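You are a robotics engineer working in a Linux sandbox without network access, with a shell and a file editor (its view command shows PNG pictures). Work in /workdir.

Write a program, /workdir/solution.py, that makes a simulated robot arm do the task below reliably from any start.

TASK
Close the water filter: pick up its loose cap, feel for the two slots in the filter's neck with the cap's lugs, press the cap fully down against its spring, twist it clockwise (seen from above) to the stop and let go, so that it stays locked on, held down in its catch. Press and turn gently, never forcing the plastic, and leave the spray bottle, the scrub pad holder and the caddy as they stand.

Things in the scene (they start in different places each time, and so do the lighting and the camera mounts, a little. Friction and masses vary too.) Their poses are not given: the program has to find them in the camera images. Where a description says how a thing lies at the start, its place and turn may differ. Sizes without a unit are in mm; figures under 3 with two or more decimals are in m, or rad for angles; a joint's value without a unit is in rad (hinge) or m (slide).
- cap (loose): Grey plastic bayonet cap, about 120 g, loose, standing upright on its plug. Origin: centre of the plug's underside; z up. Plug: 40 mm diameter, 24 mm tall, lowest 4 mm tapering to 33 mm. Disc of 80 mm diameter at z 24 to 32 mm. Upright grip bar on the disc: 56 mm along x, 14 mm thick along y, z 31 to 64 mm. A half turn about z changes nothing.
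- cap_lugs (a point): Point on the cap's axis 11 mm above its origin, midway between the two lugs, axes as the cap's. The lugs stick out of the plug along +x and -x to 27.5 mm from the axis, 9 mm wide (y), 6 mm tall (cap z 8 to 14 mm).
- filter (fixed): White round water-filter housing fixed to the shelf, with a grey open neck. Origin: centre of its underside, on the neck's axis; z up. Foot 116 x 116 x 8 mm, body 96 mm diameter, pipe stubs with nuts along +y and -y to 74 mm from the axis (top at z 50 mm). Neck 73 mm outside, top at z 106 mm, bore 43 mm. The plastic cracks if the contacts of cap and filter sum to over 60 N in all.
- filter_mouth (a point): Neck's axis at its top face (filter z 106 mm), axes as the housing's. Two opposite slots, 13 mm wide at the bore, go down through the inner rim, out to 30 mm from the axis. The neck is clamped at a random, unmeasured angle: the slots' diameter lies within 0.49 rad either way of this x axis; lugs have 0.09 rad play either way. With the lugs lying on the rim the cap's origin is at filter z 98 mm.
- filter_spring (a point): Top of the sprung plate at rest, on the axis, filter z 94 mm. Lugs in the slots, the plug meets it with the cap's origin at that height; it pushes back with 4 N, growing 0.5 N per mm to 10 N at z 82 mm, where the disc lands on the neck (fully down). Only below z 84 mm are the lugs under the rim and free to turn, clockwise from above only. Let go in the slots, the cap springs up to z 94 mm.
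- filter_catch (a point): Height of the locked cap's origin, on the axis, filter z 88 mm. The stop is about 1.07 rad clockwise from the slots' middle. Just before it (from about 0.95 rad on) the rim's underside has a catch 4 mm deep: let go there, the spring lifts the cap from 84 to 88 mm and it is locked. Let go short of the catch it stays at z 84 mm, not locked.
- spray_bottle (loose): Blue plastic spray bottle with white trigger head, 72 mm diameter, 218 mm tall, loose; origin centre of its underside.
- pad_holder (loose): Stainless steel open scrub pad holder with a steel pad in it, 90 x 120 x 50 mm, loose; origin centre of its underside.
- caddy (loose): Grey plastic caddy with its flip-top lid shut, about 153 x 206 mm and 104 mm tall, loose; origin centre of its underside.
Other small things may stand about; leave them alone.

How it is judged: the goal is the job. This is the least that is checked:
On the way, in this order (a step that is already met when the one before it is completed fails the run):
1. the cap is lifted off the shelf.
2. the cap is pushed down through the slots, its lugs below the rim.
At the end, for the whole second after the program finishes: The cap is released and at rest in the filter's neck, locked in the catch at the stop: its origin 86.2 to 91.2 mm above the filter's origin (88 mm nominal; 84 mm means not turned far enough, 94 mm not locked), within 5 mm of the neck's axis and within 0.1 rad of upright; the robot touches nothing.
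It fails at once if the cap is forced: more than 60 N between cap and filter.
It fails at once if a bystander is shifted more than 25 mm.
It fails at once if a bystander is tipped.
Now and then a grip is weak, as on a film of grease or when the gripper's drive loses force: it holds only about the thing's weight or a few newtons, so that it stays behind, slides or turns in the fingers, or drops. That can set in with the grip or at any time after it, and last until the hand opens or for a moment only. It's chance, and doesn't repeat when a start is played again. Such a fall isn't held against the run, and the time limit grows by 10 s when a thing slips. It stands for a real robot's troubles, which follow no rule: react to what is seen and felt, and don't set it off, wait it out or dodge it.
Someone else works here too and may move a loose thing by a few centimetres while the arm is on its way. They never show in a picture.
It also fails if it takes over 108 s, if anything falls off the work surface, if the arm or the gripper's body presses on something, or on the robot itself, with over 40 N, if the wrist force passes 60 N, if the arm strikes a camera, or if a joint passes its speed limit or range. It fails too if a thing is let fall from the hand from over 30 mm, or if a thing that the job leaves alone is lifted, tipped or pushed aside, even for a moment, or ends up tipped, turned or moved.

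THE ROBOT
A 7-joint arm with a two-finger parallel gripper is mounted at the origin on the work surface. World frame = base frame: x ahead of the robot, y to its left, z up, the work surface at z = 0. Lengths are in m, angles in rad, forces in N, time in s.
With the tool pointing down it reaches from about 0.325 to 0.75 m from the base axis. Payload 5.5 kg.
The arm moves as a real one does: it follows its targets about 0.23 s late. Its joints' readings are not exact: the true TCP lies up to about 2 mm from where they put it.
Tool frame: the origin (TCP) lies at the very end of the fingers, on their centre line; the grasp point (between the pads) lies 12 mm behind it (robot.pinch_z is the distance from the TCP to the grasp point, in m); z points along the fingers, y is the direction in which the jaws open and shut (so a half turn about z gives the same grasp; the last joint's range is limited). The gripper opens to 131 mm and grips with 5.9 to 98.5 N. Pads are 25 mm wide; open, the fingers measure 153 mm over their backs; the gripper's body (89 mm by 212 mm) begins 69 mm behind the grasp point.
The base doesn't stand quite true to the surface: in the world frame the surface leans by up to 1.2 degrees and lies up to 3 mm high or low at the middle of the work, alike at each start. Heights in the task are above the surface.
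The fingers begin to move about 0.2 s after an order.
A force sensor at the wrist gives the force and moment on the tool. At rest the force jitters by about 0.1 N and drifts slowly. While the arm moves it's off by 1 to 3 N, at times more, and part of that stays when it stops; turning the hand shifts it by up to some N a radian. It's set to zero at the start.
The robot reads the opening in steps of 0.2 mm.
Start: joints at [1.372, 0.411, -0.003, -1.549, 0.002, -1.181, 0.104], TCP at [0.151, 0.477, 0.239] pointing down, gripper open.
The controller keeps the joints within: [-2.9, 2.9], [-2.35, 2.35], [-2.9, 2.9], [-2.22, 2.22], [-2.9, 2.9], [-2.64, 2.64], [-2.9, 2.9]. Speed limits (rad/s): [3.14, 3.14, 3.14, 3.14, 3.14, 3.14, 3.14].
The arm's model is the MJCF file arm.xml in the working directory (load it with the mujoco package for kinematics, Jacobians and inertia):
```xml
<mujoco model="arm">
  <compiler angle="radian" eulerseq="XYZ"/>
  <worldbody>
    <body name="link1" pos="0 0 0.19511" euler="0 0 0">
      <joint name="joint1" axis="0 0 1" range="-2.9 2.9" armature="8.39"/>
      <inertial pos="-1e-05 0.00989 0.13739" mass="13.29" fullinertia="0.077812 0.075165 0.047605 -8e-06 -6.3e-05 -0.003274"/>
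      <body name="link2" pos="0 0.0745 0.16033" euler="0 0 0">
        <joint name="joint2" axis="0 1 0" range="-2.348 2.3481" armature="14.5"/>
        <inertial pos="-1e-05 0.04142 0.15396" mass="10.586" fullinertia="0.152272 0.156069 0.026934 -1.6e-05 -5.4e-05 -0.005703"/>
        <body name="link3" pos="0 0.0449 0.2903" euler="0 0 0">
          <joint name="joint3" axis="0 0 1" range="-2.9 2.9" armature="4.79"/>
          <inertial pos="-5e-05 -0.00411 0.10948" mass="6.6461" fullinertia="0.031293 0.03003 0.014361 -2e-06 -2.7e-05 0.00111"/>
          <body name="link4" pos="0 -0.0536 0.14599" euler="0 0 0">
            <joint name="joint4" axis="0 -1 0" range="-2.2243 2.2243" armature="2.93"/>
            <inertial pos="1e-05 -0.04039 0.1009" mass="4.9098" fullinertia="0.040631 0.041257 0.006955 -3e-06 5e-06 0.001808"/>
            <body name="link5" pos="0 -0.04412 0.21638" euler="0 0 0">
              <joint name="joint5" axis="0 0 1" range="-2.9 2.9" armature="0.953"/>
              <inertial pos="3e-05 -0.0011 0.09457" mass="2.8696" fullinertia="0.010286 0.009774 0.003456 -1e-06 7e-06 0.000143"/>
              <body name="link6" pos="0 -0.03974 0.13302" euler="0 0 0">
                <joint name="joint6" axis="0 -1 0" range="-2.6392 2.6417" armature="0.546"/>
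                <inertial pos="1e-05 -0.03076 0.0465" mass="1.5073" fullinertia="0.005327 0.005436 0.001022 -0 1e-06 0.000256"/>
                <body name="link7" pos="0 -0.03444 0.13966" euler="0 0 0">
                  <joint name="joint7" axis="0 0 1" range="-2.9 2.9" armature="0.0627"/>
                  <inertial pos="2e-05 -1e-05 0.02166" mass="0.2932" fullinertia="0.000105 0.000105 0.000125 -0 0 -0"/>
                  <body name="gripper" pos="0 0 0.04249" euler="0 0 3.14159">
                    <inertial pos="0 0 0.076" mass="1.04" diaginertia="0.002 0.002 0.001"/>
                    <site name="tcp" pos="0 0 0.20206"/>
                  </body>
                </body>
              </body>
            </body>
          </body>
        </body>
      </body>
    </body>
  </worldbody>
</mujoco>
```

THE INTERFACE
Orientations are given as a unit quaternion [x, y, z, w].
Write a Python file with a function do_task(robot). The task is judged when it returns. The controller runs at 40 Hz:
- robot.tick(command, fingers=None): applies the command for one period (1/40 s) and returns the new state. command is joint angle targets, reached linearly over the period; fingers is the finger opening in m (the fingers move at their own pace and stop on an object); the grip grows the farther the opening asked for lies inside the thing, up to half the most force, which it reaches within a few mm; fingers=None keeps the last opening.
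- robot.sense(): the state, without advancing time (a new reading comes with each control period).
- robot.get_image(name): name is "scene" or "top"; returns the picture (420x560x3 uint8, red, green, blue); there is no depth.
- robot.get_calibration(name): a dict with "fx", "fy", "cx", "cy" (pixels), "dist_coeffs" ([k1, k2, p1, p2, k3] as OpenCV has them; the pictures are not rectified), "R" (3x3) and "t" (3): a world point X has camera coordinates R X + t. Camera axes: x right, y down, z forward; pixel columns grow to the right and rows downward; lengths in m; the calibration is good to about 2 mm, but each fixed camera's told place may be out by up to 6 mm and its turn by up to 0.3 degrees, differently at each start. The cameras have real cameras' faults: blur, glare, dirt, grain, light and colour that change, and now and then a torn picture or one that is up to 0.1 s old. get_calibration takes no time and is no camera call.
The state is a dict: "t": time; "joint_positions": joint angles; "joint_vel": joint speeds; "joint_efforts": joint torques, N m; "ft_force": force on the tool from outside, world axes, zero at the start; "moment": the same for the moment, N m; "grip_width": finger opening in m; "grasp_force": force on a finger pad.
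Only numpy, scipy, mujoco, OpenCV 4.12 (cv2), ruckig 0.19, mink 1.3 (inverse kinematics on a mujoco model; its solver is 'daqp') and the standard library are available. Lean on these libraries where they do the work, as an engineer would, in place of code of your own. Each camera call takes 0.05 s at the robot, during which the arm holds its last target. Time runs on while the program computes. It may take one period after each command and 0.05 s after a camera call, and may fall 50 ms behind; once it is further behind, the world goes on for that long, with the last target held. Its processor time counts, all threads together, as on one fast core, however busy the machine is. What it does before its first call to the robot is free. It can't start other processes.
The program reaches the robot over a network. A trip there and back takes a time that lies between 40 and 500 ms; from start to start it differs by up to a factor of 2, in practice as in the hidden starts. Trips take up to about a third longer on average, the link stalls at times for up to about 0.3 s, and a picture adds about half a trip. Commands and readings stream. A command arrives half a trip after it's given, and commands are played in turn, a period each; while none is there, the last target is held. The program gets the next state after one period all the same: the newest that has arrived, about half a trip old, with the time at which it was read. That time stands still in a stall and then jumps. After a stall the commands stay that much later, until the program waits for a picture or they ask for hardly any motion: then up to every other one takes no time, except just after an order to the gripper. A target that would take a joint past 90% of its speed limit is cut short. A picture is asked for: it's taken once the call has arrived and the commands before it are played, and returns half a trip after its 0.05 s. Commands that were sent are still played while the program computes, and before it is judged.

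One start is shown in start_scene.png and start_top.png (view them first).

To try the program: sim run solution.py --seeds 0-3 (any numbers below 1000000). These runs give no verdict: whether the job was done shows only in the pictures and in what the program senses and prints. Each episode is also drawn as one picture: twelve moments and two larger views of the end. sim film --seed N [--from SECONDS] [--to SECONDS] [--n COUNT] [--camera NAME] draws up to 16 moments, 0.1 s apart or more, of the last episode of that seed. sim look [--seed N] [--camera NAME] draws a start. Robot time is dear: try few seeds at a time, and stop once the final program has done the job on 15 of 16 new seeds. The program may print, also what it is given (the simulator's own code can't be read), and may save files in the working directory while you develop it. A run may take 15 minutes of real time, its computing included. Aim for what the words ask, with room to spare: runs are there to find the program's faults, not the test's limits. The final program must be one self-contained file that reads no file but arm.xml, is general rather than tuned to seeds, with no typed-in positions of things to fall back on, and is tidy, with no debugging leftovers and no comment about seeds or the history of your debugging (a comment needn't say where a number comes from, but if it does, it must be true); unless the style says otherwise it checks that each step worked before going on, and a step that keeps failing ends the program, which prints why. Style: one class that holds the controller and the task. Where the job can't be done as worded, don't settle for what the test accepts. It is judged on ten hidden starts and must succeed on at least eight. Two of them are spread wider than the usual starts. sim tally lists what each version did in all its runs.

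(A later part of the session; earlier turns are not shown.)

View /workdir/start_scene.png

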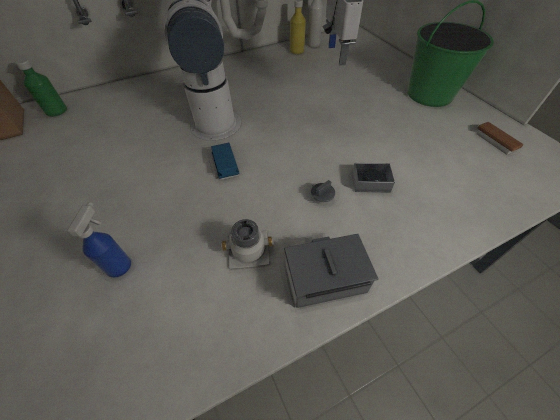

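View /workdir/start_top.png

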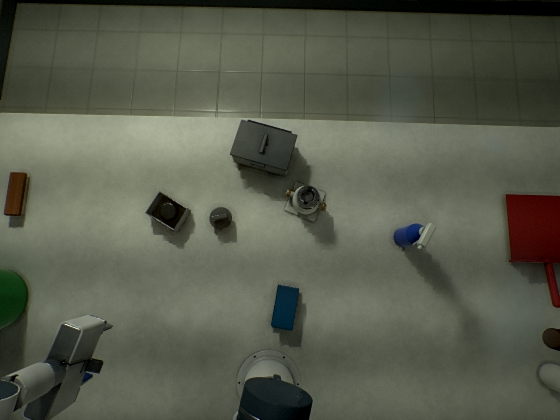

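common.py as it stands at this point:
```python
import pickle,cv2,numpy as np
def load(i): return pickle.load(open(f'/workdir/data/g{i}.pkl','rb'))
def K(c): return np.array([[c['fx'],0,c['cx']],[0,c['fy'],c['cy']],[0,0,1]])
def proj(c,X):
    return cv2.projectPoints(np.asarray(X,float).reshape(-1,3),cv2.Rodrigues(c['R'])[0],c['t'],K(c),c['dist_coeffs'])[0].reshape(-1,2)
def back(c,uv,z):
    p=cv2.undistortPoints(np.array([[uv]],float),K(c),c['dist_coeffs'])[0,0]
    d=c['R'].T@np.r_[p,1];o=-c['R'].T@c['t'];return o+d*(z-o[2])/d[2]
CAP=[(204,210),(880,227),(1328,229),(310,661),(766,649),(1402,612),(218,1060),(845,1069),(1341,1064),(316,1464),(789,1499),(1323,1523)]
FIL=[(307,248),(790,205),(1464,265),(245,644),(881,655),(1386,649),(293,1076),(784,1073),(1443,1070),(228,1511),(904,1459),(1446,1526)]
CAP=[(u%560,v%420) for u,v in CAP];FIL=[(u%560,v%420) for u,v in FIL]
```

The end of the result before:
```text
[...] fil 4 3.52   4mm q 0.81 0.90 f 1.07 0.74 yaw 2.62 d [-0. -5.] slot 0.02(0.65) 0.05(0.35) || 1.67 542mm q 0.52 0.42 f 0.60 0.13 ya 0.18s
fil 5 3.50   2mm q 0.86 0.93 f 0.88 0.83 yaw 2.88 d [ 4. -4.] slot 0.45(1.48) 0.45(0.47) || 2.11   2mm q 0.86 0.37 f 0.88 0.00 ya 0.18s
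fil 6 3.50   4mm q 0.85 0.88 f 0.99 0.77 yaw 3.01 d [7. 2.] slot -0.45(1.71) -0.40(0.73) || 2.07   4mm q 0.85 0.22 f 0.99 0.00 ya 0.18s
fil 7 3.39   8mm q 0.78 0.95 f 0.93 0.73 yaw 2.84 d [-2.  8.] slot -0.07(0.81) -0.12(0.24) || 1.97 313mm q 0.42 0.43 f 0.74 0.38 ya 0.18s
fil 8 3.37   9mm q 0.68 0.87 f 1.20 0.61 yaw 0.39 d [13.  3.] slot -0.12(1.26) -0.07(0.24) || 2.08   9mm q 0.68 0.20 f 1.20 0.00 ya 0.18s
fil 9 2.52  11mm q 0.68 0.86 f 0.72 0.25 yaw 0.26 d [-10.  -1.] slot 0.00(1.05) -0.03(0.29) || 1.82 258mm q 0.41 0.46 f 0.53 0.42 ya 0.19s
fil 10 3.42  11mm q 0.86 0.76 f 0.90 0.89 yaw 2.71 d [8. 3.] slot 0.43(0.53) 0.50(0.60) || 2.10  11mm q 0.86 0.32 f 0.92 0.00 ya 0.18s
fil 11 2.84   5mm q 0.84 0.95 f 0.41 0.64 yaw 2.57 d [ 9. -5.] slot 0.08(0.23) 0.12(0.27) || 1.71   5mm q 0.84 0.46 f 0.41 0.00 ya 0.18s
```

```bash
cd /workdir; cat > base.py <<'E'
import mink, mujoco, pickle, time
import numpy as np
from ruckig import InputParameter, Ruckig, Trajectory
DT=1/40
class Arm:
    def __init__(self, robot):
        self.robot=robot
        self.model=mujoco.MjModel.from_xml_path("arm.xml")
        self.data=mujoco.MjData(self.model)
        self.ik=mink.Configuration(self.model)
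        self.frame=mink.FrameTask("tcp","site",1.0,1.0)
        self.posture=mink.PostureTask(self.model,cost=[0,0,3e-3,0,0,0,0]); self.posture.set_target(np.zeros(7))
        self.limits=[mink.ConfigurationLimit(self.model)]
        self.state=robot.sense(); self.ik.update(self.state["joint_positions"])
        self.target=self.fk(self.ik.q); self.log=[]; self.tag=''
    def fk(self,q):
        self.data.qpos[:]=q; mujoco.mj_kinematics(self.model,self.data)
        R=self.data.site_xmat[0].reshape(3,3)
        return np.r_[self.data.site_xpos[0],np.arctan2(R[1,0],R[0,0])]
    def step(self,pose,fingers=None):
        self.target=np.array(pose,float)
        R=mink.SO3.from_z_radians(pose[3])@mink.SO3.from_x_radians(np.pi)
        self.frame.set_target(mink.SE3.from_rotation_and_translation(R,self.target[:3]))
        for _ in range(2):
            self.ik.integrate_inplace(mink.solve_ik(self.ik,[self.frame,self.posture],1.0,"daqp",1e-8,limits=self.limits),1.0)
        s=self.state=self.robot.tick(self.ik.q,fingers)
        self.pose=self.fk(s["joint_positions"]); self.f=s["ft_force"]
        self.log.append((self.tag,np.r_[s["t"],self.target,self.pose,s["ft_force"],s["moment"],s["grip_width"],s["grasp_force"]]))
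    def wait(self,t,fingers=None):
        for _ in range(int(t/DT)): self.step(self.target,fingers)
    def move(self,goal,v=.3,w=1.2,fingers=None,stop=None):
        i=InputParameter(4);i.current_position=list(self.target);i.target_position=list(goal)
        i.max_velocity=[v,v,v,w];i.max_acceleration=[.7]*3+[3];i.max_jerk=[4]*3+[20]
        tr=Trajectory(4);Ruckig(4).calculate(i,tr)
        for t in np.arange(DT,tr.duration+DT,DT):
            self.step(tr.at_time(min(t,tr.duration))[0],fingers)
            if stop and stop(): return True
E
cat base.py - > e1.py <<'E'
def do_task(robot):
    a=Arm(robot);print(a.target); y=a.target[3]
    a.move([.40,.40,.25,y],fingers=0.)
    for k,(x,yy) in enumerate([(.36,.36),(.66,.08),(.36,-.3),(.68,-.22),(.45,.1)]):
        a.tag='m';a.move([*a.target[:2],.26,a.target[3]]);a.move([x,yy,.26,y-1.3]);a.move([x,yy,.018,y-1.3]);a.wait(.8);f0=a.f.copy();a.tag=f't{k}'
        a.move([x,yy,-.015,y-1.3],v=.004,stop=lambda:a.f[2]-f0[2]>2)
        c=a.pose.copy();a.wait(1.5);print(c,a.target,a.pose,a.f-f0)
    a.move([x,yy,.1,y-1.3])
    pickle.dump(a.log,open('/workdir/e1.pkl','wb'))
E
sim run e1.py --seeds 0
```

```text
seed 0: ran (59.28 s)
  peaks (forces smoothed over 0.04 s; joint_speed as a share of its limit): {'wrist_N': 49.95, 'joint_speed': 0.43}
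  printed:
    [0.14992657 0.47695058 0.23824897 1.26471567]
    [ 0.36002574  0.36002689  0.00560724 -0.03493109] [ 0.36        0.36        0.00372649 -0.03528433] [ 0.36004902  0.36002385  0.00545295 -0.03483774] [-8.61435425 -1.5503391  27.53825284]
    [ 0.66001484  0.08004383  0.00399887 -0.03531808] [ 0.66        0.08        0.00202649 -0.03528433] [ 0.66002114  0.08003753  0.00385352 -0.03510136] [-5.7610341   1.40397315 17.6802215 ]
    [ 0.36018001 -0.2998338  -0.00078252 -0.03519261] [ 0.36       -0.3        -0.00347351 -0.03528433] [ 0.36018485 -0.29984507 -0.0010072  -0.03514782] [-4.00014942 11.34834095 48.8385326 ]
    [ 0.68006082 -0.21972658  0.00131505 -0.03517078] [ 6.80000000e-01 -2.20000000e-01 -5.73508894e-04 -3.52843293e-02] [ 0.6801064  -0.21975368  0.0012138  -0.03490921] [-4.68384488  2.96829632 14.64184575]
    [ 0.44996323  0.10018712  0.00318121 -0.03549602] [ 0.45        0.1         0.00122649 -0.03528433] [ 0.44995644  0.10015465  0.00299675 -0.03547583] [-8.62194055  3.22654239 36.36584837]
seed 0 drawn, picture: /workdir/pics/film_13_0.png
1 run
```

View /workdir/pics/film_13_0.png

```bash
cd /workdir; python -c "import matplotlib" ; python - <<'E'
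import pickle,numpy as np
np.set_printoptions(precision=2,suppress=True,linewidth=200)
L=pickle.load(open('e1.pkl','rb'))
for tag in('t1','t2'):
    A=np.array([x for t,x in L if t==tag])
    for r in A[-85:-20:2]:print(tag,f'{r[0]:.3f} cmd {r[3]*1e3:.2f} z {r[7]*1e3:.2f}',r[9:12],r[12:15])
E
```

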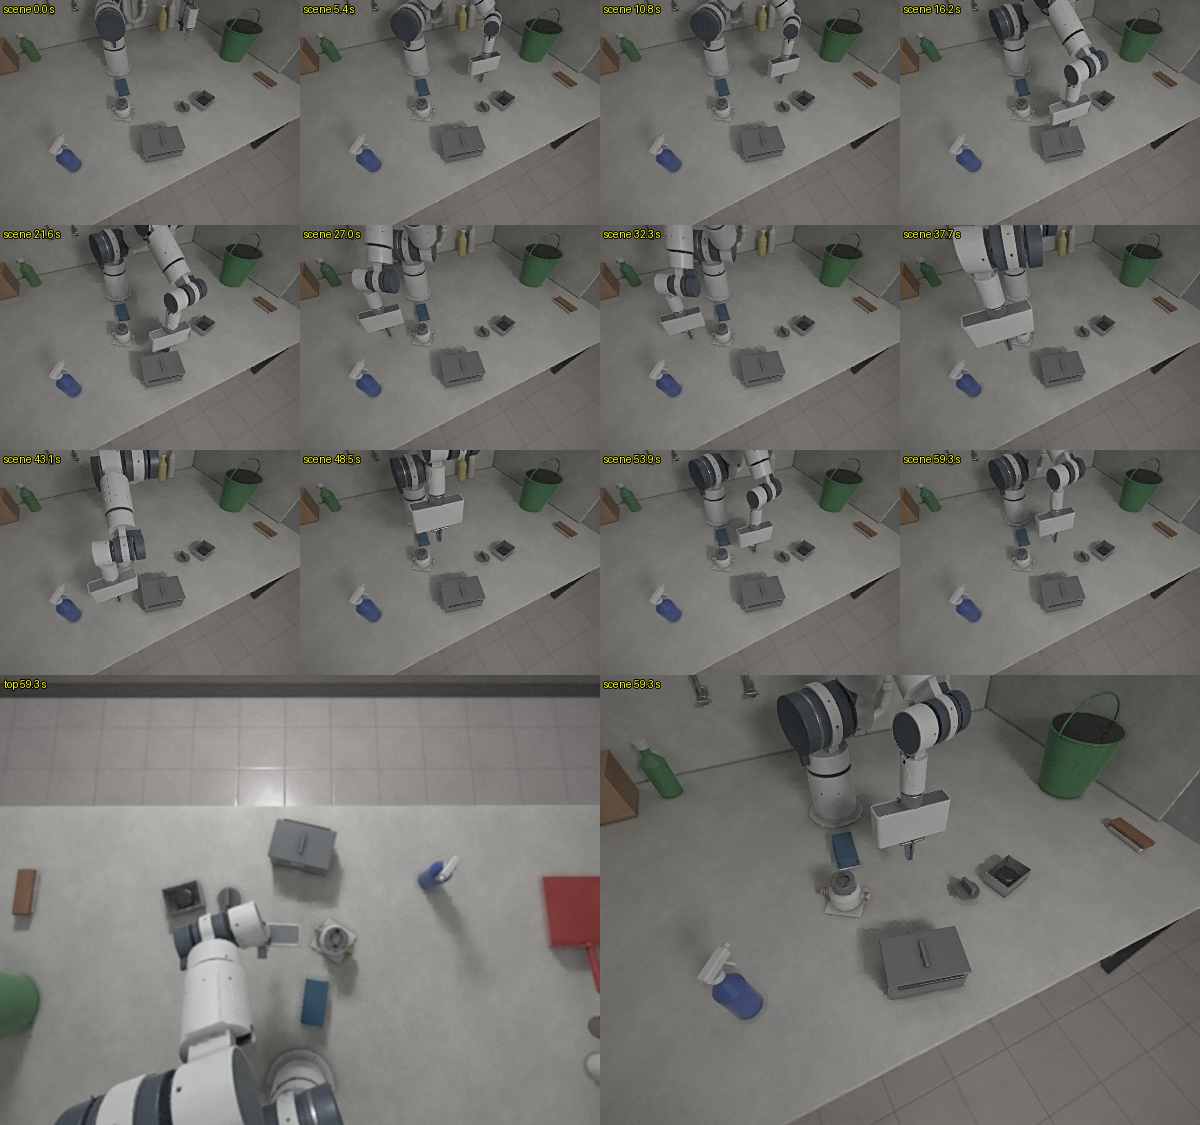

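```text
t1 19.508 cmd 4.43 z 6.48 [ 5.82 -6.36 -0.17] [-0.23 -0.22 -0.07]
t1 19.583 cmd 4.23 z 6.16 [ 6.11 -6.   -0.17] [-0.22 -0.22 -0.07]
t1 19.600 cmd 4.03 z 6.09 [ 6.09 -5.93 -0.17] [-0.22 -0.21 -0.07]
t1 19.650 cmd 3.83 z 5.90 [ 5.89 -5.87  0.13] [-0.22 -0.22 -0.07]
t1 19.733 cmd 3.63 z 5.58 [ 5.81 -6.02  0.32] [-0.22 -0.22 -0.07]
t1 19.783 cmd 3.43 z 5.37 [ 6.01 -6.    0.18] [-0.22 -0.22 -0.08]
t1 19.808 cmd 3.23 z 5.25 [ 5.96 -6.13 -0.01] [-0.22 -0.22 -0.07]
t1 19.858 cmd 3.03 z 5.05 [ 5.74 -6.22  0.06] [-0.22 -0.21 -0.07]
t1 19.933 cmd 2.83 z 4.76 [ 5.71 -6.02 -0.02] [-0.22 -0.21 -0.07]
t1 19.983 cmd 2.63 z 4.58 [ 5.66 -6.27  0.15] [-0.22 -0.22 -0.07]
t1 20.025 cmd 2.43 z 4.39 [ 5.71 -6.03  0.18] [-0.22 -0.22 -0.07]
t1 20.075 cmd 2.23 z 4.20 [ 5.88 -5.84  0.07] [-0.21 -0.21 -0.07]
t1 20.133 cmd 2.03 z 4.00 [ 5.43 -5.73  2.78] [-0.13 -0.16 -0.07]
t1 20.158 cmd 2.03 z 4.00 [ 5.13 -5.74  1.85] [-0.16 -0.03 -0.07]
t1 20.208 cmd 2.03 z 3.97 [ 4.34 -5.57  4.55] [-0.13  0.11 -0.06]
t1 20.258 cmd 2.03 z 3.97 [ 3.88 -5.39  5.76] [-0.06  0.23 -0.05]
t1 20.333 cmd 2.03 z 3.93 [ 2.75 -5.3   8.91] [-0.01  0.49 -0.05]
t1 20.383 cmd 2.03 z 3.91 [ 2.22 -5.17 10.57] [ 0.04  0.62 -0.04]
t1 20.433 cmd 2.03 z 3.90 [ 1.73 -5.13 12.31] [ 0.09  0.76 -0.04]
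t1 20.483 cmd 2.03 z 3.88 [ 1.13 -4.96 13.82] [ 0.11  0.88 -0.04]
t1 20.525 cmd 2.03 z 3.88 [ 0.84 -4.85 15.01] [ 0.15  0.96 -0.05]
t1 20.583 cmd 2.03 z 3.86 [ 0.42 -4.67 16.  ] [ 0.16  1.05 -0.05]
t1 20.625 cmd 2.03 z 3.86 [ 0.23 -4.6  16.35] [ 0.18  1.09 -0.05]
t1 20.675 cmd 2.03 z 3.87 [ 0.13 -4.7  16.74] [ 0.19  1.13 -0.05]
t1 20.733 cmd 2.03 z 3.86 [-0.03 -4.52 17.11] [ 0.2   1.16 -0.04]
t1 20.758 cmd 2.03 z 3.86 [ 0.15 -4.69 17.18] [ 0.19  1.17 -0.05]
t1 20.808 cmd 2.03 z 3.87 [-0.21 -4.64 17.23] [ 0.2   1.18 -0.04]
t1 20.858 cmd 2.03 z 3.86 [-0.08 -4.74 17.46] [ 0.2   1.2  -0.05]
t1 20.933 cmd 2.03 z 3.86 [-0.11 -4.68 17.36] [ 0.2   1.2  -0.05]
t1 20.975 cmd 2.03 z 3.86 [-0.17 -4.65 17.44] [ 0.2   1.21 -0.05]
t1 21.025 cmd 2.03 z 3.84 [-0.23 -4.54 17.52] [ 0.21  1.2  -0.05]
t1 21.083 cmd 2.03 z 3.86 [-0.22 -4.73 17.48] [ 0.21  1.2  -0.05]
t1 21.125 cmd 2.03 z 3.85 [-0.29 -4.69 17.52] [ 0.2   1.21 -0.05]
t2 31.983 cmd -1.07 z 1.63 [ 5.91 -6.19  0.06] [-0.23 -0.22 -0.08]
t2 32.050 cmd -1.27 z 1.36 [ 5.81 -6.12  0.21] [-0.23 -0.21 -0.07]
t2 32.092 cmd -1.47 z 1.19 [ 5.9  -6.15 -0.06] [-0.23 -0.21 -0.07]
t2 32.142 cmd -1.67 z 0.99 [ 5.7  -6.27  0.3 ] [-0.23 -0.21 -0.07]
t2 32.208 cmd -1.87 z 0.73 [ 5.79 -6.28  0.15] [-0.23 -0.22 -0.07]
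t2 32.258 cmd -2.07 z 0.53 [ 5.8  -6.15 -0.  ] [-0.23 -0.22 -0.07]
t2 32.300 cmd -2.27 z 0.37 [ 5.99 -6.27  0.06] [-0.22 -0.22 -0.07]
t2 32.308 cmd -2.47 z 0.33 [ 6.08 -6.33 -0.14] [-0.23 -0.21 -0.07]
t2 32.358 cmd -2.67 z 0.13 [ 5.75 -6.11  0.03] [-0.23 -0.21 -0.07]
t2 32.450 cmd -2.87 z -0.24 [ 5.71 -6.08 -0.12] [-0.23 -0.21 -0.07]
t2 32.500 cmd -3.07 z -0.45 [ 5.58 -5.78  0.03] [-0.23 -0.2  -0.07]
t2 32.558 cmd -3.27 z -0.67 [ 5.68 -6.18 -0.02] [-0.24 -0.22 -0.07]
t2 32.608 cmd -3.47 z -0.78 [ 5.38 -5.49  4.2 ] [ 0.04 -0.14 -0.06]
t2 32.642 cmd -3.47 z -0.81 [ 5.4  -5.44  5.72] [ 0.06 -0.19 -0.07]
t2 32.675 cmd -3.47 z -0.85 [ 4.96 -4.67  9.01] [ 0.26 -0.06 -0.06]
t2 32.750 cmd -3.47 z -0.88 [ 4.64 -3.44 14.02] [ 0.56  0.02 -0.06]
t2 32.808 cmd -3.47 z -0.89 [ 4.31 -2.22 18.06] [ 0.84  0.06 -0.06]
t2 32.858 cmd -3.47 z -0.90 [ 3.87 -1.53 21.34] [ 1.01  0.14 -0.05]
t2 32.908 cmd -3.47 z -0.92 [ 3.62 -0.71 24.9 ] [ 1.24  0.19 -0.06]
t2 32.958 cmd -3.47 z -0.95 [ 3.43  0.03 28.24] [ 1.44  0.25 -0.06]
t2 33.000 cmd -3.47 z -0.95 [ 3.11  0.77 31.62] [ 1.62  0.3  -0.06]
t2 33.050 cmd -3.47 z -0.96 [ 2.85  1.66 35.06] [ 1.82  0.36 -0.06]
t2 33.083 cmd -3.47 z -0.98 [ 2.73  2.14 37.41] [ 1.96  0.4  -0.06]
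t2 33.158 cmd -3.47 z -0.99 [ 2.41  3.47 42.22] [ 2.24  0.49 -0.06]
t2 33.200 cmd -3.47 z -0.99 [ 2.13  3.72 44.27] [ 2.35  0.52 -0.06]
t2 33.250 cmd -3.47 z -1.00 [ 2.04  4.26 45.86] [ 2.45  0.56 -0.06]
t2 33.275 cmd -3.47 z -1.01 [ 2.15  4.36 46.28] [ 2.48  0.56 -0.06]
t2 33.358 cmd -3.47 z -1.01 [ 1.88  4.6  47.5 ] [ 2.56  0.6  -0.06]
t2 33.400 cmd -3.47 z -1.01 [ 1.85  4.84 47.8 ] [ 2.59  0.61 -0.06]
t2 33.450 cmd -3.47 z -1.00 [ 1.71  4.94 48.23] [ 2.61  0.62 -0.06]
t2 33.475 cmd -3.47 z -1.04 [ 1.84  4.84 48.27] [ 2.61  0.62 -0.06]
t2 33.525 cmd -3.47 z -1.00 [ 1.77  4.99 48.45] [ 2.63  0.62 -0.06]
t2 33.600 cmd -3.47 z -1.00 [ 1.88  4.82 48.51] [ 2.63  0.63 -0.06]
Traceback (most recent call last):
  File "<string>", line 1, in <module>
    import matplotlib
ModuleNotFoundError: No module named 'matplotlib'
```

```bash
cd /workdir; python - <<'E'
import pickle,numpy as np
np.set_printoptions(precision=2,suppress=True,linewidth=200)
L=pickle.load(open('e1.pkl','rb'))
A=np.array([x for t,x in L])
for r in A[:260:8]:print(f'{r[0]:.3f}',r[5:9],r[9:12],r[12:15].round(3),r[15]*1e3,r[16])
for r in A[500:760:10]:print(f'{r[0]:.3f}',r[5:9],r[9:12],r[12:15].round(3),r[15]*1e3,r[16])
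P=np.array([(.36,.36,5.68),(.66,.08,4.07),(.36,-.3,-.7),(.68,-.22,1.38),(.45,.1,3.26)])
D=np.c_[np.ones(5),P[:,:2]];x=np.linalg.lstsq(D,P[:,2])[0];print(x,D@x-P[:,2])
E
```

```text
0.000 [0.15 0.48 0.24 1.26] [0. 0. 0.] [-0. -0. -0.] 131.095 0.0
0.133 [0.15 0.48 0.24 1.26] [ 0.03 -0.24  0.05] [-0.01 -0.01  0.  ] 131.095 0.0
0.308 [0.15 0.48 0.24 1.26] [-0.16 -0.32 -0.05] [-0.02  0.    0.  ] 131.095 0.0
0.533 [0.16 0.47 0.24 1.26] [-0.32  0.58 -1.17] [-0.01  0.   -0.01] 88.39099999999999 0.0
0.717 [0.18 0.46 0.24 1.27] [-1.6   0.36 -0.24] [ 0.08  0.07 -0.  ] 45.373 0.0
0.933 [0.23 0.45 0.25 1.26] [-0.74 -0.28 -1.48] [ 0.01  0.04 -0.  ] 2.512 0.0
1.117 [0.28 0.44 0.25 1.26] [-0.99  0.83 -0.19] [-0.01  0.01  0.  ] 0.471 0.0
1.300 [0.34 0.43 0.25 1.26] [-0.98 -0.05 -0.33] [-0.   -0.04  0.  ] 0.471 0.0
1.500 [0.38 0.41 0.25 1.26] [ 1.09  1.09 -0.23] [ 0.   -0.08  0.  ] 0.471 0.0
1.733 [0.4  0.4  0.25 1.26] [ 0.55  0.26 -0.41] [-0.02 -0.03 -0.  ] 0.471 0.0
1.933 [0.4  0.4  0.25 1.27] [ 0.55  0.18 -0.23] [-0.01 -0.01  0.  ] 0.471 0.0
2.117 [0.4  0.4  0.26 1.27] [-0.36  0.17 -0.24] [ 0.01 -0.01 -0.  ] 0.471 0.0
2.308 [0.4  0.4  0.26 1.26] [-0.22  0.77 -0.68] [ 0.02 -0.    0.  ] 0.471 0.0
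2.525 [0.4  0.39 0.26 1.19] [-0.08 -0.24  0.02] [ 0.   -0.03  0.  ] 0.471 0.0
2.700 [0.39 0.39 0.26 1.04] [ 1.32  0.25 -1.06] [-0.02 -0.06 -0.  ] 0.471 0.0
2.925 [0.39 0.38 0.26 0.8 ] [ 4.11 -1.35 -0.45] [-0.04 -0.12 -0.01] 0.471 0.0
3.133 [0.38 0.38 0.26 0.55] [ 4.05 -2.65 -0.23] [-0.11 -0.16 -0.03] 0.471 0.0
3.325 [0.38 0.37 0.26 0.32] [ 5.95 -4.75 -0.44] [-0.14 -0.18 -0.05] 0.471 0.0
3.517 [0.37 0.37 0.26 0.13] [ 5.95 -4.58 -0.86] [-0.18 -0.2  -0.06] 0.471 0.0
3.725 [0.36 0.36 0.26 0.01] [ 4.96 -6.2  -0.33] [-0.23 -0.21 -0.07] 0.471 0.0
3.933 [ 0.36  0.36  0.26 -0.03] [ 5.1  -5.88 -0.18] [-0.23 -0.19 -0.07] 0.471 0.0
4.133 [ 0.36  0.36  0.25 -0.03] [ 5.88 -8.08  1.48] [-0.24 -0.21 -0.08] 0.471 0.0
4.333 [ 0.36  0.36  0.21 -0.03] [ 5.07 -6.3   0.56] [-0.24 -0.19 -0.07] 0.471 0.0
4.533 [ 0.36  0.36  0.16 -0.03] [ 6.38 -4.98 -0.43] [-0.22 -0.21 -0.07] 0.471 0.0
4.733 [ 0.36  0.36  0.11 -0.03] [ 6.45 -6.92  0.67] [-0.24 -0.2  -0.07] 0.471 0.0
4.900 [ 0.36  0.36  0.06 -0.03] [ 6.21 -7.02 -0.4 ] [-0.23 -0.2  -0.07] 0.471 0.0
5.125 [ 0.36  0.36  0.03 -0.03] [ 4.53 -6.44 -1.45] [-0.24 -0.22 -0.07] 0.471 0.0
5.317 [ 0.36  0.36  0.02 -0.03] [ 5.95 -6.23 -0.94] [-0.23 -0.22 -0.08] 0.471 0.0
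5.525 [ 0.36  0.36  0.02 -0.03] [ 5.64 -6.48 -0.04] [-0.23 -0.21 -0.07] 0.471 0.0
5.733 [ 0.36  0.36  0.02 -0.03] [ 5.92 -6.5   0.16] [-0.23 -0.22 -0.07] 0.471 0.0
5.933 [ 0.36  0.36  0.02 -0.03] [ 5.88 -6.11 -0.26] [-0.23 -0.21 -0.06] 0.471 0.0
6.117 [ 0.36  0.36  0.02 -0.03] [ 5.73 -6.11 -0.34] [-0.23 -0.21 -0.07] 0.471 0.0
6.325 [ 0.36  0.36  0.02 -0.03] [ 5.72 -6.34 -0.1 ] [-0.23 -0.22 -0.07] 0.471 0.0
12.425 [ 0.36  0.36  0.24 -0.04] [ 5.31 -5.61  0.44] [-0.23 -0.22 -0.07] 0.471 0.0
12.675 [ 0.36  0.36  0.26 -0.04] [ 5.5  -6.39 -0.24] [-0.22 -0.2  -0.06] 0.471 0.0
12.933 [ 0.37  0.35  0.26 -0.03] [ 4.8  -5.52 -0.33] [-0.13 -0.11 -0.07] 0.471 0.0
13.150 [ 0.41  0.32  0.26 -0.03] [ 6.12 -6.15  0.38] [-0.17 -0.16 -0.07] 0.471 0.0
13.433 [ 0.48  0.25  0.26 -0.04] [ 4.76 -5.62  1.23] [-0.23 -0.19 -0.07] 0.471 0.0
13.683 [ 0.56  0.18  0.26 -0.04] [ 6.71 -6.07  0.06] [-0.23 -0.21 -0.07] 0.471 0.0
13.925 [ 0.62  0.12  0.26 -0.04] [ 5.61 -8.11  0.15] [-0.3  -0.28 -0.07] 0.471 0.0
14.183 [ 0.65  0.08  0.26 -0.04] [ 5.94 -6.73  0.23] [-0.3  -0.26 -0.07] 0.471 0.0
14.433 [ 0.66  0.08  0.26 -0.04] [ 5.32 -6.23 -0.42] [-0.23 -0.18 -0.08] 0.471 0.0
14.683 [ 0.66  0.08  0.23 -0.03] [ 5.3  -6.27  0.9 ] [-0.24 -0.19 -0.07] 0.471 0.0
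14.925 [ 0.66  0.08  0.17 -0.03] [ 5.46 -7.23 -1.49] [-0.22 -0.2  -0.07] 0.471 0.0
15.183 [ 0.66  0.08  0.1  -0.03] [ 5.93 -5.06 -0.31] [-0.22 -0.22 -0.07] 0.471 0.0
15.433 [ 0.66  0.08  0.04 -0.03] [ 6.09 -6.61 -1.05] [-0.24 -0.21 -0.07] 0.471 0.0
15.650 [ 0.66  0.08  0.02 -0.04] [ 6.51 -6.85 -0.91] [-0.23 -0.22 -0.07] 0.471 0.0
15.933 [ 0.66  0.08  0.02 -0.04] [ 5.66 -5.75 -0.26] [-0.21 -0.2  -0.06] 0.471 0.0
16.175 [ 0.66  0.08  0.02 -0.03] [ 5.5  -5.94 -0.08] [-0.22 -0.21 -0.07] 0.471 0.0
16.400 [ 0.66  0.08  0.02 -0.03] [ 5.26 -6.1  -0.03] [-0.22 -0.2  -0.06] 0.471 0.0
16.683 [ 0.66  0.08  0.02 -0.04] [ 5.27 -5.84 -0.23] [-0.22 -0.2  -0.07] 0.471 0.0
16.933 [ 0.66  0.08  0.02 -0.03] [ 5.91 -6.36 -0.2 ] [-0.24 -0.21 -0.07] 0.471 0.0
17.175 [ 0.66  0.08  0.02 -0.04] [ 5.64 -6.13  0.07] [-0.23 -0.21 -0.07] 0.471 0.0
17.433 [ 0.66  0.08  0.01 -0.03] [ 5.62 -6.64 -0.36] [-0.24 -0.21 -0.06] 0.471 0.0
17.650 [ 0.66  0.08  0.01 -0.04] [ 5.4  -6.65 -0.83] [-0.25 -0.19 -0.07] 0.471 0.0
17.933 [ 0.66  0.08  0.01 -0.03] [ 5.51 -6.09 -0.15] [-0.23 -0.21 -0.07] 0.471 0.0
18.158 [ 0.66  0.08  0.01 -0.03] [ 5.73 -6.2  -0.17] [-0.23 -0.22 -0.07] 0.471 0.0
18.375 [ 0.66  0.08  0.01 -0.03] [ 5.69 -6.36  0.06] [-0.24 -0.22 -0.07] 0.471 0.0
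18.683 [ 0.66  0.08  0.01 -0.03] [ 5.5  -6.19 -0.01] [-0.23 -0.21 -0.07] 0.471 0.0
[0.71 3.96 9.52] [-0.11  0.02 -0.02 -0.07  0.19]
```

```bash
cd /workdir; time (seq 12 59 | xargs -P4 -I{} sim look --seed {} --camera top >/dev/null); ls pics | head -5; python - <<'E'
import cv2,numpy as np,glob
I=[cv2.imread(glob.glob(f'pics/look_{i}[._]*')[0]) for i in range(12,60)];print(I[0].shape)
I=[cv2.putText(cv2.resize(x,(560,420))[110:310,130:450].copy(),str(i+12),(5,190),0,.6,(0,0,255),2) for i,x in enumerate(I)]
cv2.imwrite('pics/many.png',np.vstack([np.hstack(I[i:i+6]) for i in range(0,48,6)]))
E
```

View /workdir/pics/many.png

```text
all_scene.png
all_top.png
film_13_0.png
look_1.png
look_10.png

real	0m18.802s
user	0m1.077s
sys	0m0.236s
Traceback (most recent call last):
  File "<stdin>", line 2, in <module>
IndexError: list index out of range
```

```text
The path /workdir/pics/many.png does not exist. Please provide a valid path.
```

```bash
cd /workdir; ls pics; sim look --seed 12 --camera top
```

```text
all_scene.png
all_top.png
film_13_0.png
look_1.png
look_10.png
look_11.png
look_12.png
look_13.png
look_14.png
look_15.png
look_16.png
look_17.png
look_18.png
look_19.png
look_2.png
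look_20.png
look_21.png
look_22.png
look_23.png
look_24.png
look_25.png
look_26.png
look_27.png
look_28.png
look_29.png
look_3.png
look_30.png
look_31.png
look_32.png
look_33.png
look_34.png
look_35.png
look_36.png
look_37.png
look_38.png
look_39.png
look_4.png
look_40.png
look_41.png
look_42.png
look_43.png
look_44.png
look_45.png
look_46.png
look_47.png
look_48.png
look_49.png
look_5.png
look_6.png
look_7.png
look_8.png
look_9.png
z_cap.png
z_fil.png
picture: /workdir/pics/look_50.png
```

```bash
cd /workdir; python - <<'E'
import cv2,numpy as np,glob
I=[cv2.imread(f'pics/look_{i}.png') for i in range(2,50)];print(I[0].shape)
I=[cv2.resize(x,(560,420))[110:310,130:450].copy() for i,x in enumerate(I)]
cv2.imwrite('pics/many.png',np.vstack([np.hstack(I[i:i+6]) for i in range(0,48,6)]))
E
```

View /workdir/pics/many.png

```text
(420, 560, 3)
```

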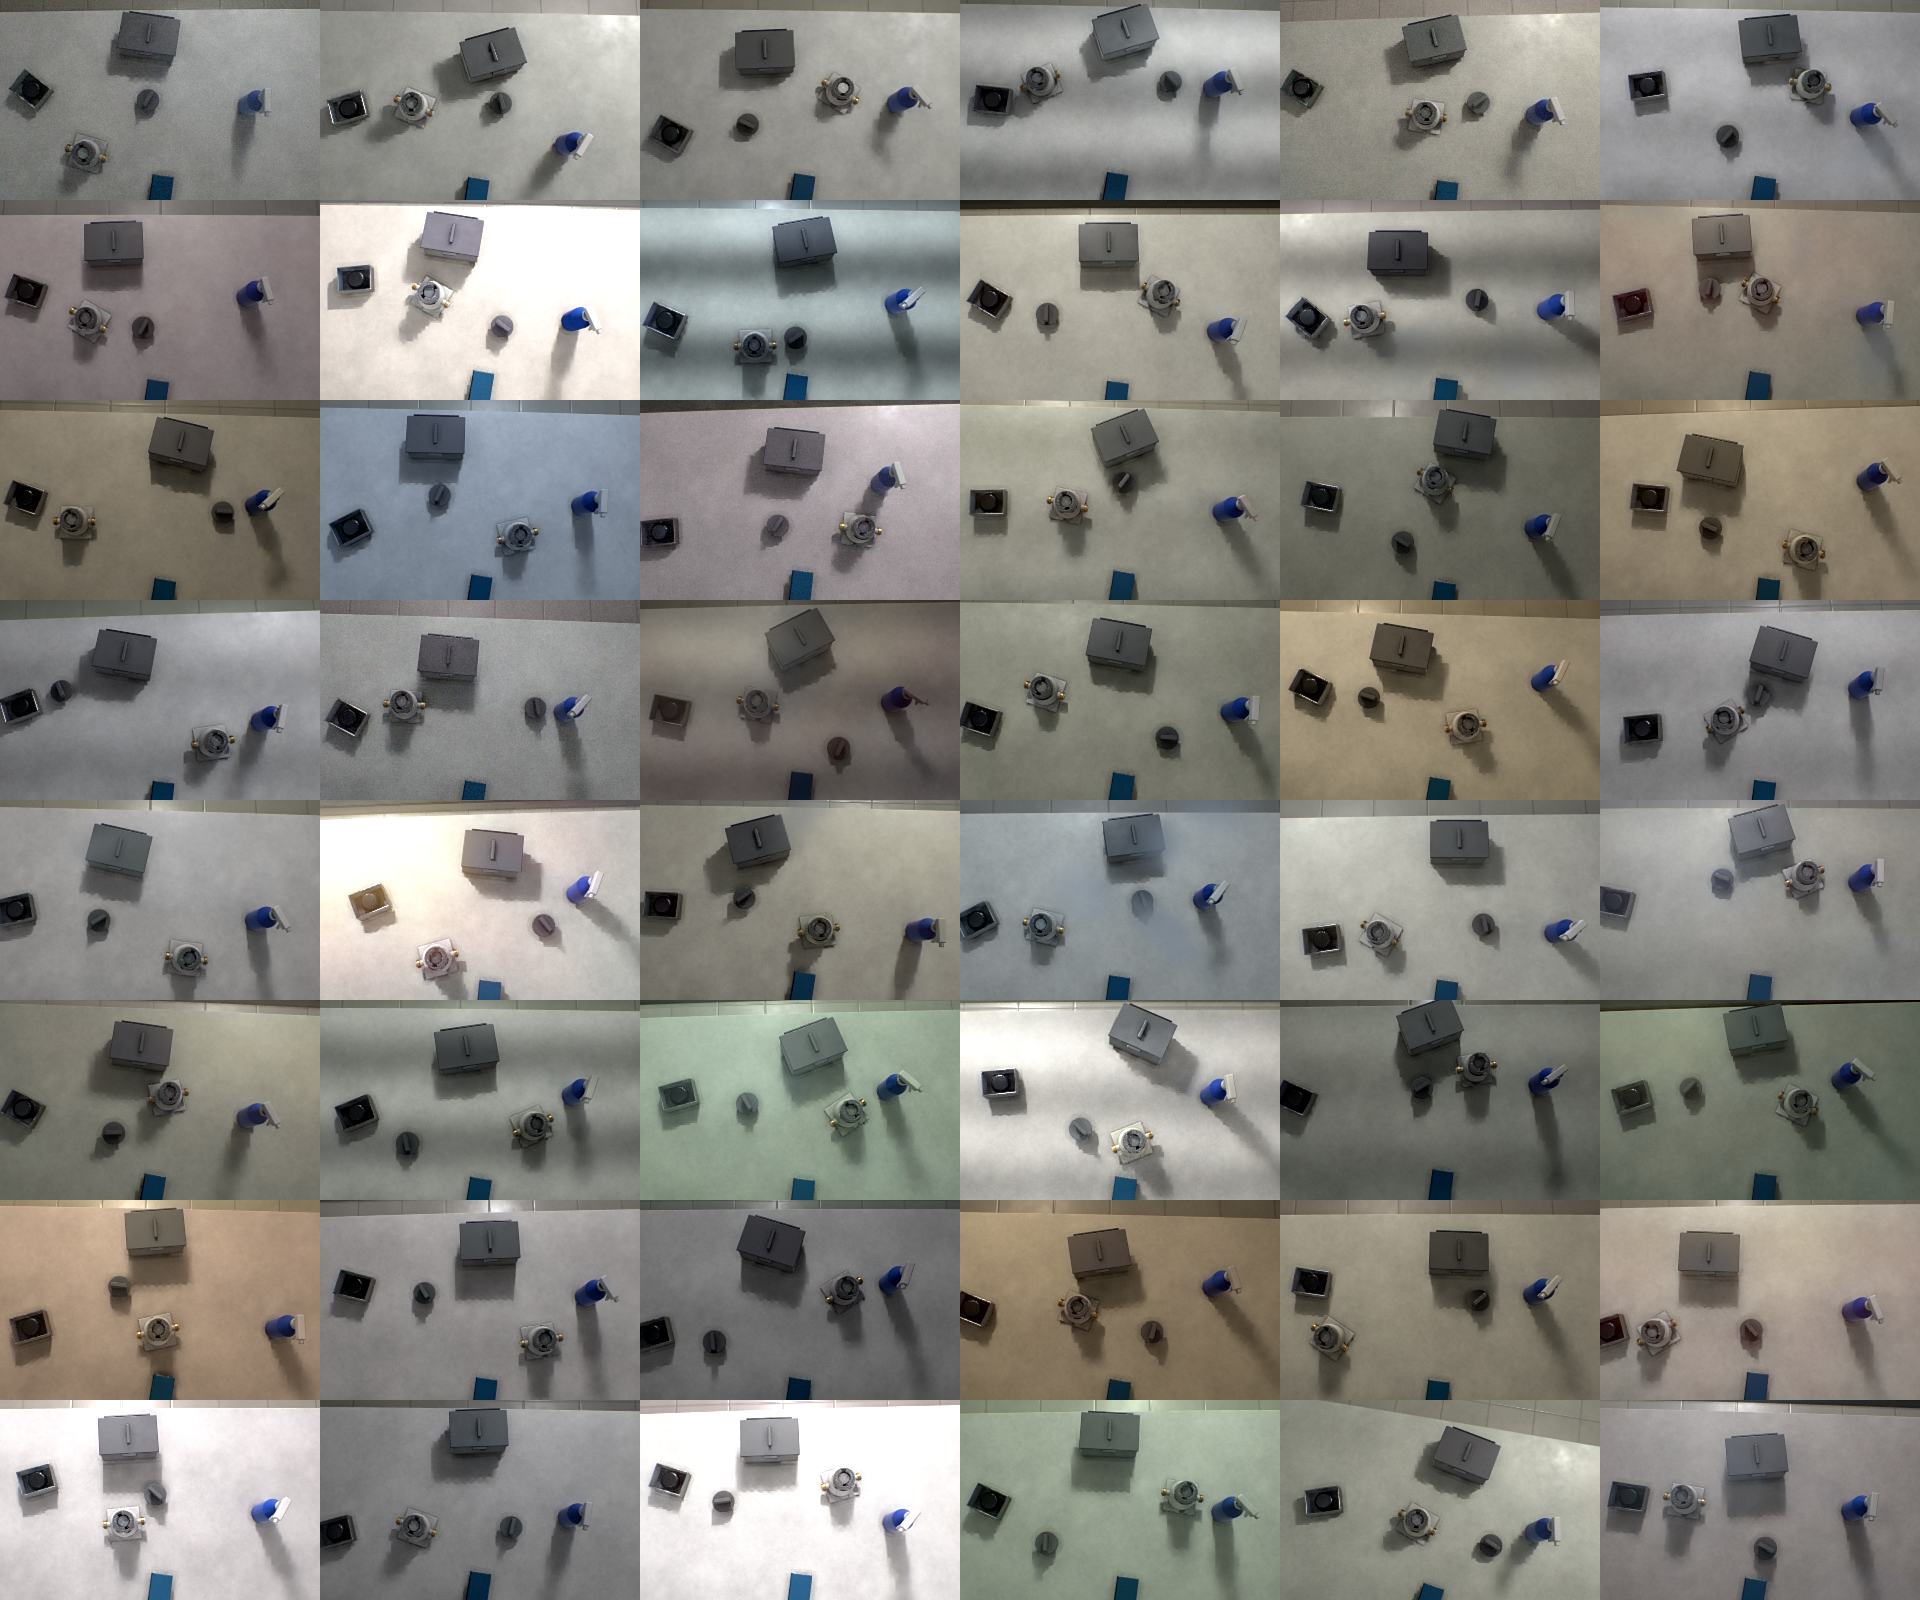

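```bash
cd /workdir; cat base.py vis.py - > e2.py <<'E'
def do_task(robot):
    a=Arm(robot);pics=[]
    cal={n:robot.get_calibration(n) for n in('scene','top')}
    def snap(tag):
        a.wait(.6);pics.append((tag,a.pose.copy(),{n:[robot.get_image(n) for _ in range(2 if n=='scene' else 1)] for n in cal}))
    surf=lambda x,y:.00071+.00396*x+.00952*y
    x,y,b=.594,.241,0.04
    a.move([x,y,.24,b],fingers=.07);a.move([x,y,.11,b]);snap('hover')
    a.move([x,y,.036+surf(x,y),b],v=.06);a.wait(.5)
    for w in(.016,.014,.0135,.013,.0125,.012,.011,.010,.008,.013):
        a.wait(.9,w);print(w,a.state['grip_width'],a.state['grasp_force'],a.f.round(1),a.state['moment'].round(2))
    snap('shelf')
    a.move([x,y,.18,b],v=.15)
    for yaw in(.5,-.2,-.9):
        a.move([.455,-.115,.18,yaw]);snap('air');print(a.pose,a.f.round(1),a.state['moment'].round(3),a.state['grip_width'],a.state['grasp_force'])
    a.move([x,y,.18,b]);a.move([x,y,.039+surf(x,y),b],v=.1);a.wait(.5);a.tag='press'
    a.move([x,y,.034+surf(x,y),b],v=.002,stop=lambda:a.f[2]>28);a.move(a.target+[0,0,.002,0]);a.wait(1,.06);a.move([x,y,.1,b])
    for t,r in [l for l in a.log if l[0]=='press'][:130:5]:print((r[[3,7]]*1e3).round(2),r[9:12].round(1),r[16])
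    pickle.dump((cal,pics,a.log),open('/workdir/e2.pkl','wb'))
E
sim run e2.py --seeds 0; python - <<'E'
from common import *
cal,pics,L=pickle.load(open('e2.pkl','rb'));T=[];U=[]
for tag,p,im in pics:
    for n,Z,r in(('scene',T,50),('top',U,70)):
        u,v=proj(cal[n],p[:3]+[0,0,.02])[0].round().astype(int);c=np.mean(im[n],0)[v-r:v+r,u-r:u+r]
        Z.append(cv2.resize((c/c.max()*255).astype('u1'),(400,400),interpolation=cv2.INTER_CUBIC))
cv2.imwrite('pics/e2.png',np.vstack([np.hstack(T),np.hstack(U)])[...,::-1])
E
```

View /workdir/pics/e2.png

```text
seed 0: ran (37.84 s)
  peaks (forces smoothed over 0.04 s; joint_speed as a share of its limit): {'wrist_N': 17.4, 'joint_speed': 0.34}
  printed:
    0.016 0.016014 0.10769810993224382 [ 5.8 -6.1 -0.1] [-0.26 -0.21 -0.07]
    0.014 0.01413 3.05508054792881 [ 5.7 -5.5  0.1] [-0.19 -0.18 -0.07]
    0.0135 0.013973 18.473364114761353 [ 5.7 -5.6  0.7] [-0.13 -0.19 -0.06]
    0.013 0.013816 36.51136815547943 [ 5.6 -5.7  0.7] [-0.12 -0.19 -0.06]
    0.0125 0.013816 49.18399393558502 [ 5.7 -5.8  0.8] [-0.13 -0.18 -0.07]
    0.012 0.013816 49.184303283691406 [ 5.7 -5.6  0.8] [-0.13 -0.18 -0.06]
    0.011 0.013816 49.18453931808472 [ 5.6 -5.6  0.7] [-0.13 -0.18 -0.07]
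    0.01 0.013816 49.184385538101196 [ 5.6 -5.6  0.7] [-0.13 -0.18 -0.07]
    0.008 0.013816 49.184356927871704 [ 5.6 -5.6  0.7] [-0.13 -0.18 -0.07]
    0.013 0.013816 36.511868834495544 [ 5.6 -5.7  0.9] [-0.13 -0.17 -0.06]
    [ 0.45587402 -0.11472196  0.18122412  0.49617352] [ 4.2 -3.  -1.4] [-0.105 -0.161 -0.034] 0.013816 36.5170419216156
    [ 0.45528878 -0.11469568  0.1803755  -0.18643368] [ 5.5 -7.2 -1.3] [-0.271 -0.212 -0.084] 0.013816 36.515750885009766
    [ 0.45493551 -0.11463539  0.17975569 -0.89242874] [  3.3 -12.   -1.3] [-0.433 -0.13  -0.124] 0.013816 36.516929268836975
    [44.35 47.82] [ 5.8 -5.4 -1.9] 36.51520907878876
    [44.1  46.02] [ 5.9 -5.6 -1.2] 36.51563107967377
    [43.85 46.02] [ 5.9 -5.6 -1.2] 36.51563107967377
    [43.6  44.82] [ 5.8 -5.5 -1.3] 36.516233682632446
    [43.35 44.53] [ 5.8 -5.7 -1.3] 36.51484966278076
    [43.1  44.36] [ 5.9 -5.7 -1.2] 36.51583135128021
    [42.85 43.82] [ 5.5 -5.4 -1.2] 36.51496231555939
    [42.6  43.52] [ 5.5 -6.  -1.3] 36.51707053184509
    [42.35 43.32] [ 5.6 -5.9 -1.2] 36.51464581489563
    [42.1  42.99] [ 5.5 -5.8 -1.2] 36.514198780059814
    [41.85 42.73] [ 5.3 -5.9 -1.1] 36.51592969894409
    [41.6  42.53] [ 5.3 -5.7 -0.9] 36.516249775886536
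    [41.35 42.25] [ 5.6 -5.5 -1. ] 36.515504121780396
    [41.1  42.04] [ 5.6 -5.5 -1.1] 36.51548624038696
    [40.85 41.75] [ 5.6 -5.4 -1.1] 36.51658058166504
    [40.6  41.48] [ 5.4 -5.6  0.1] 36.52571439743042
    [40.35 41.46] [ 5.1 -5.9  1.6] 36.54536426067352
    [40.1  41.44] [ 4.4 -6.5  4.5] 36.55110955238342
    [39.85 41.43] [ 3.2 -6.4  7.7] 36.53773784637451
    [39.6  41.41] [ 2.6 -6.5 10.1] 36.54798209667206
    [39.36 41.4 ] [ 2.8 -6.6 10.7] 36.52639925479889
    [39.96 41.38] [ 2.1 -6.8 13.2] 36.56142711639404
    [41.34 41.37] [ 1.6 -6.8 14.5] 36.56638205051422
    [41.36 41.39] [ 0.9 -7.1 16.7] 36.579031348228455
    [41.36 41.37] [ 0.9 -7.  16.8] 36.57727539539337
    [41.36 41.37] [ 1.  -6.9 16.8] 36.57939791679382
seed 0 drawn, picture: /workdir/pics/film_14_0.png
1 run
```

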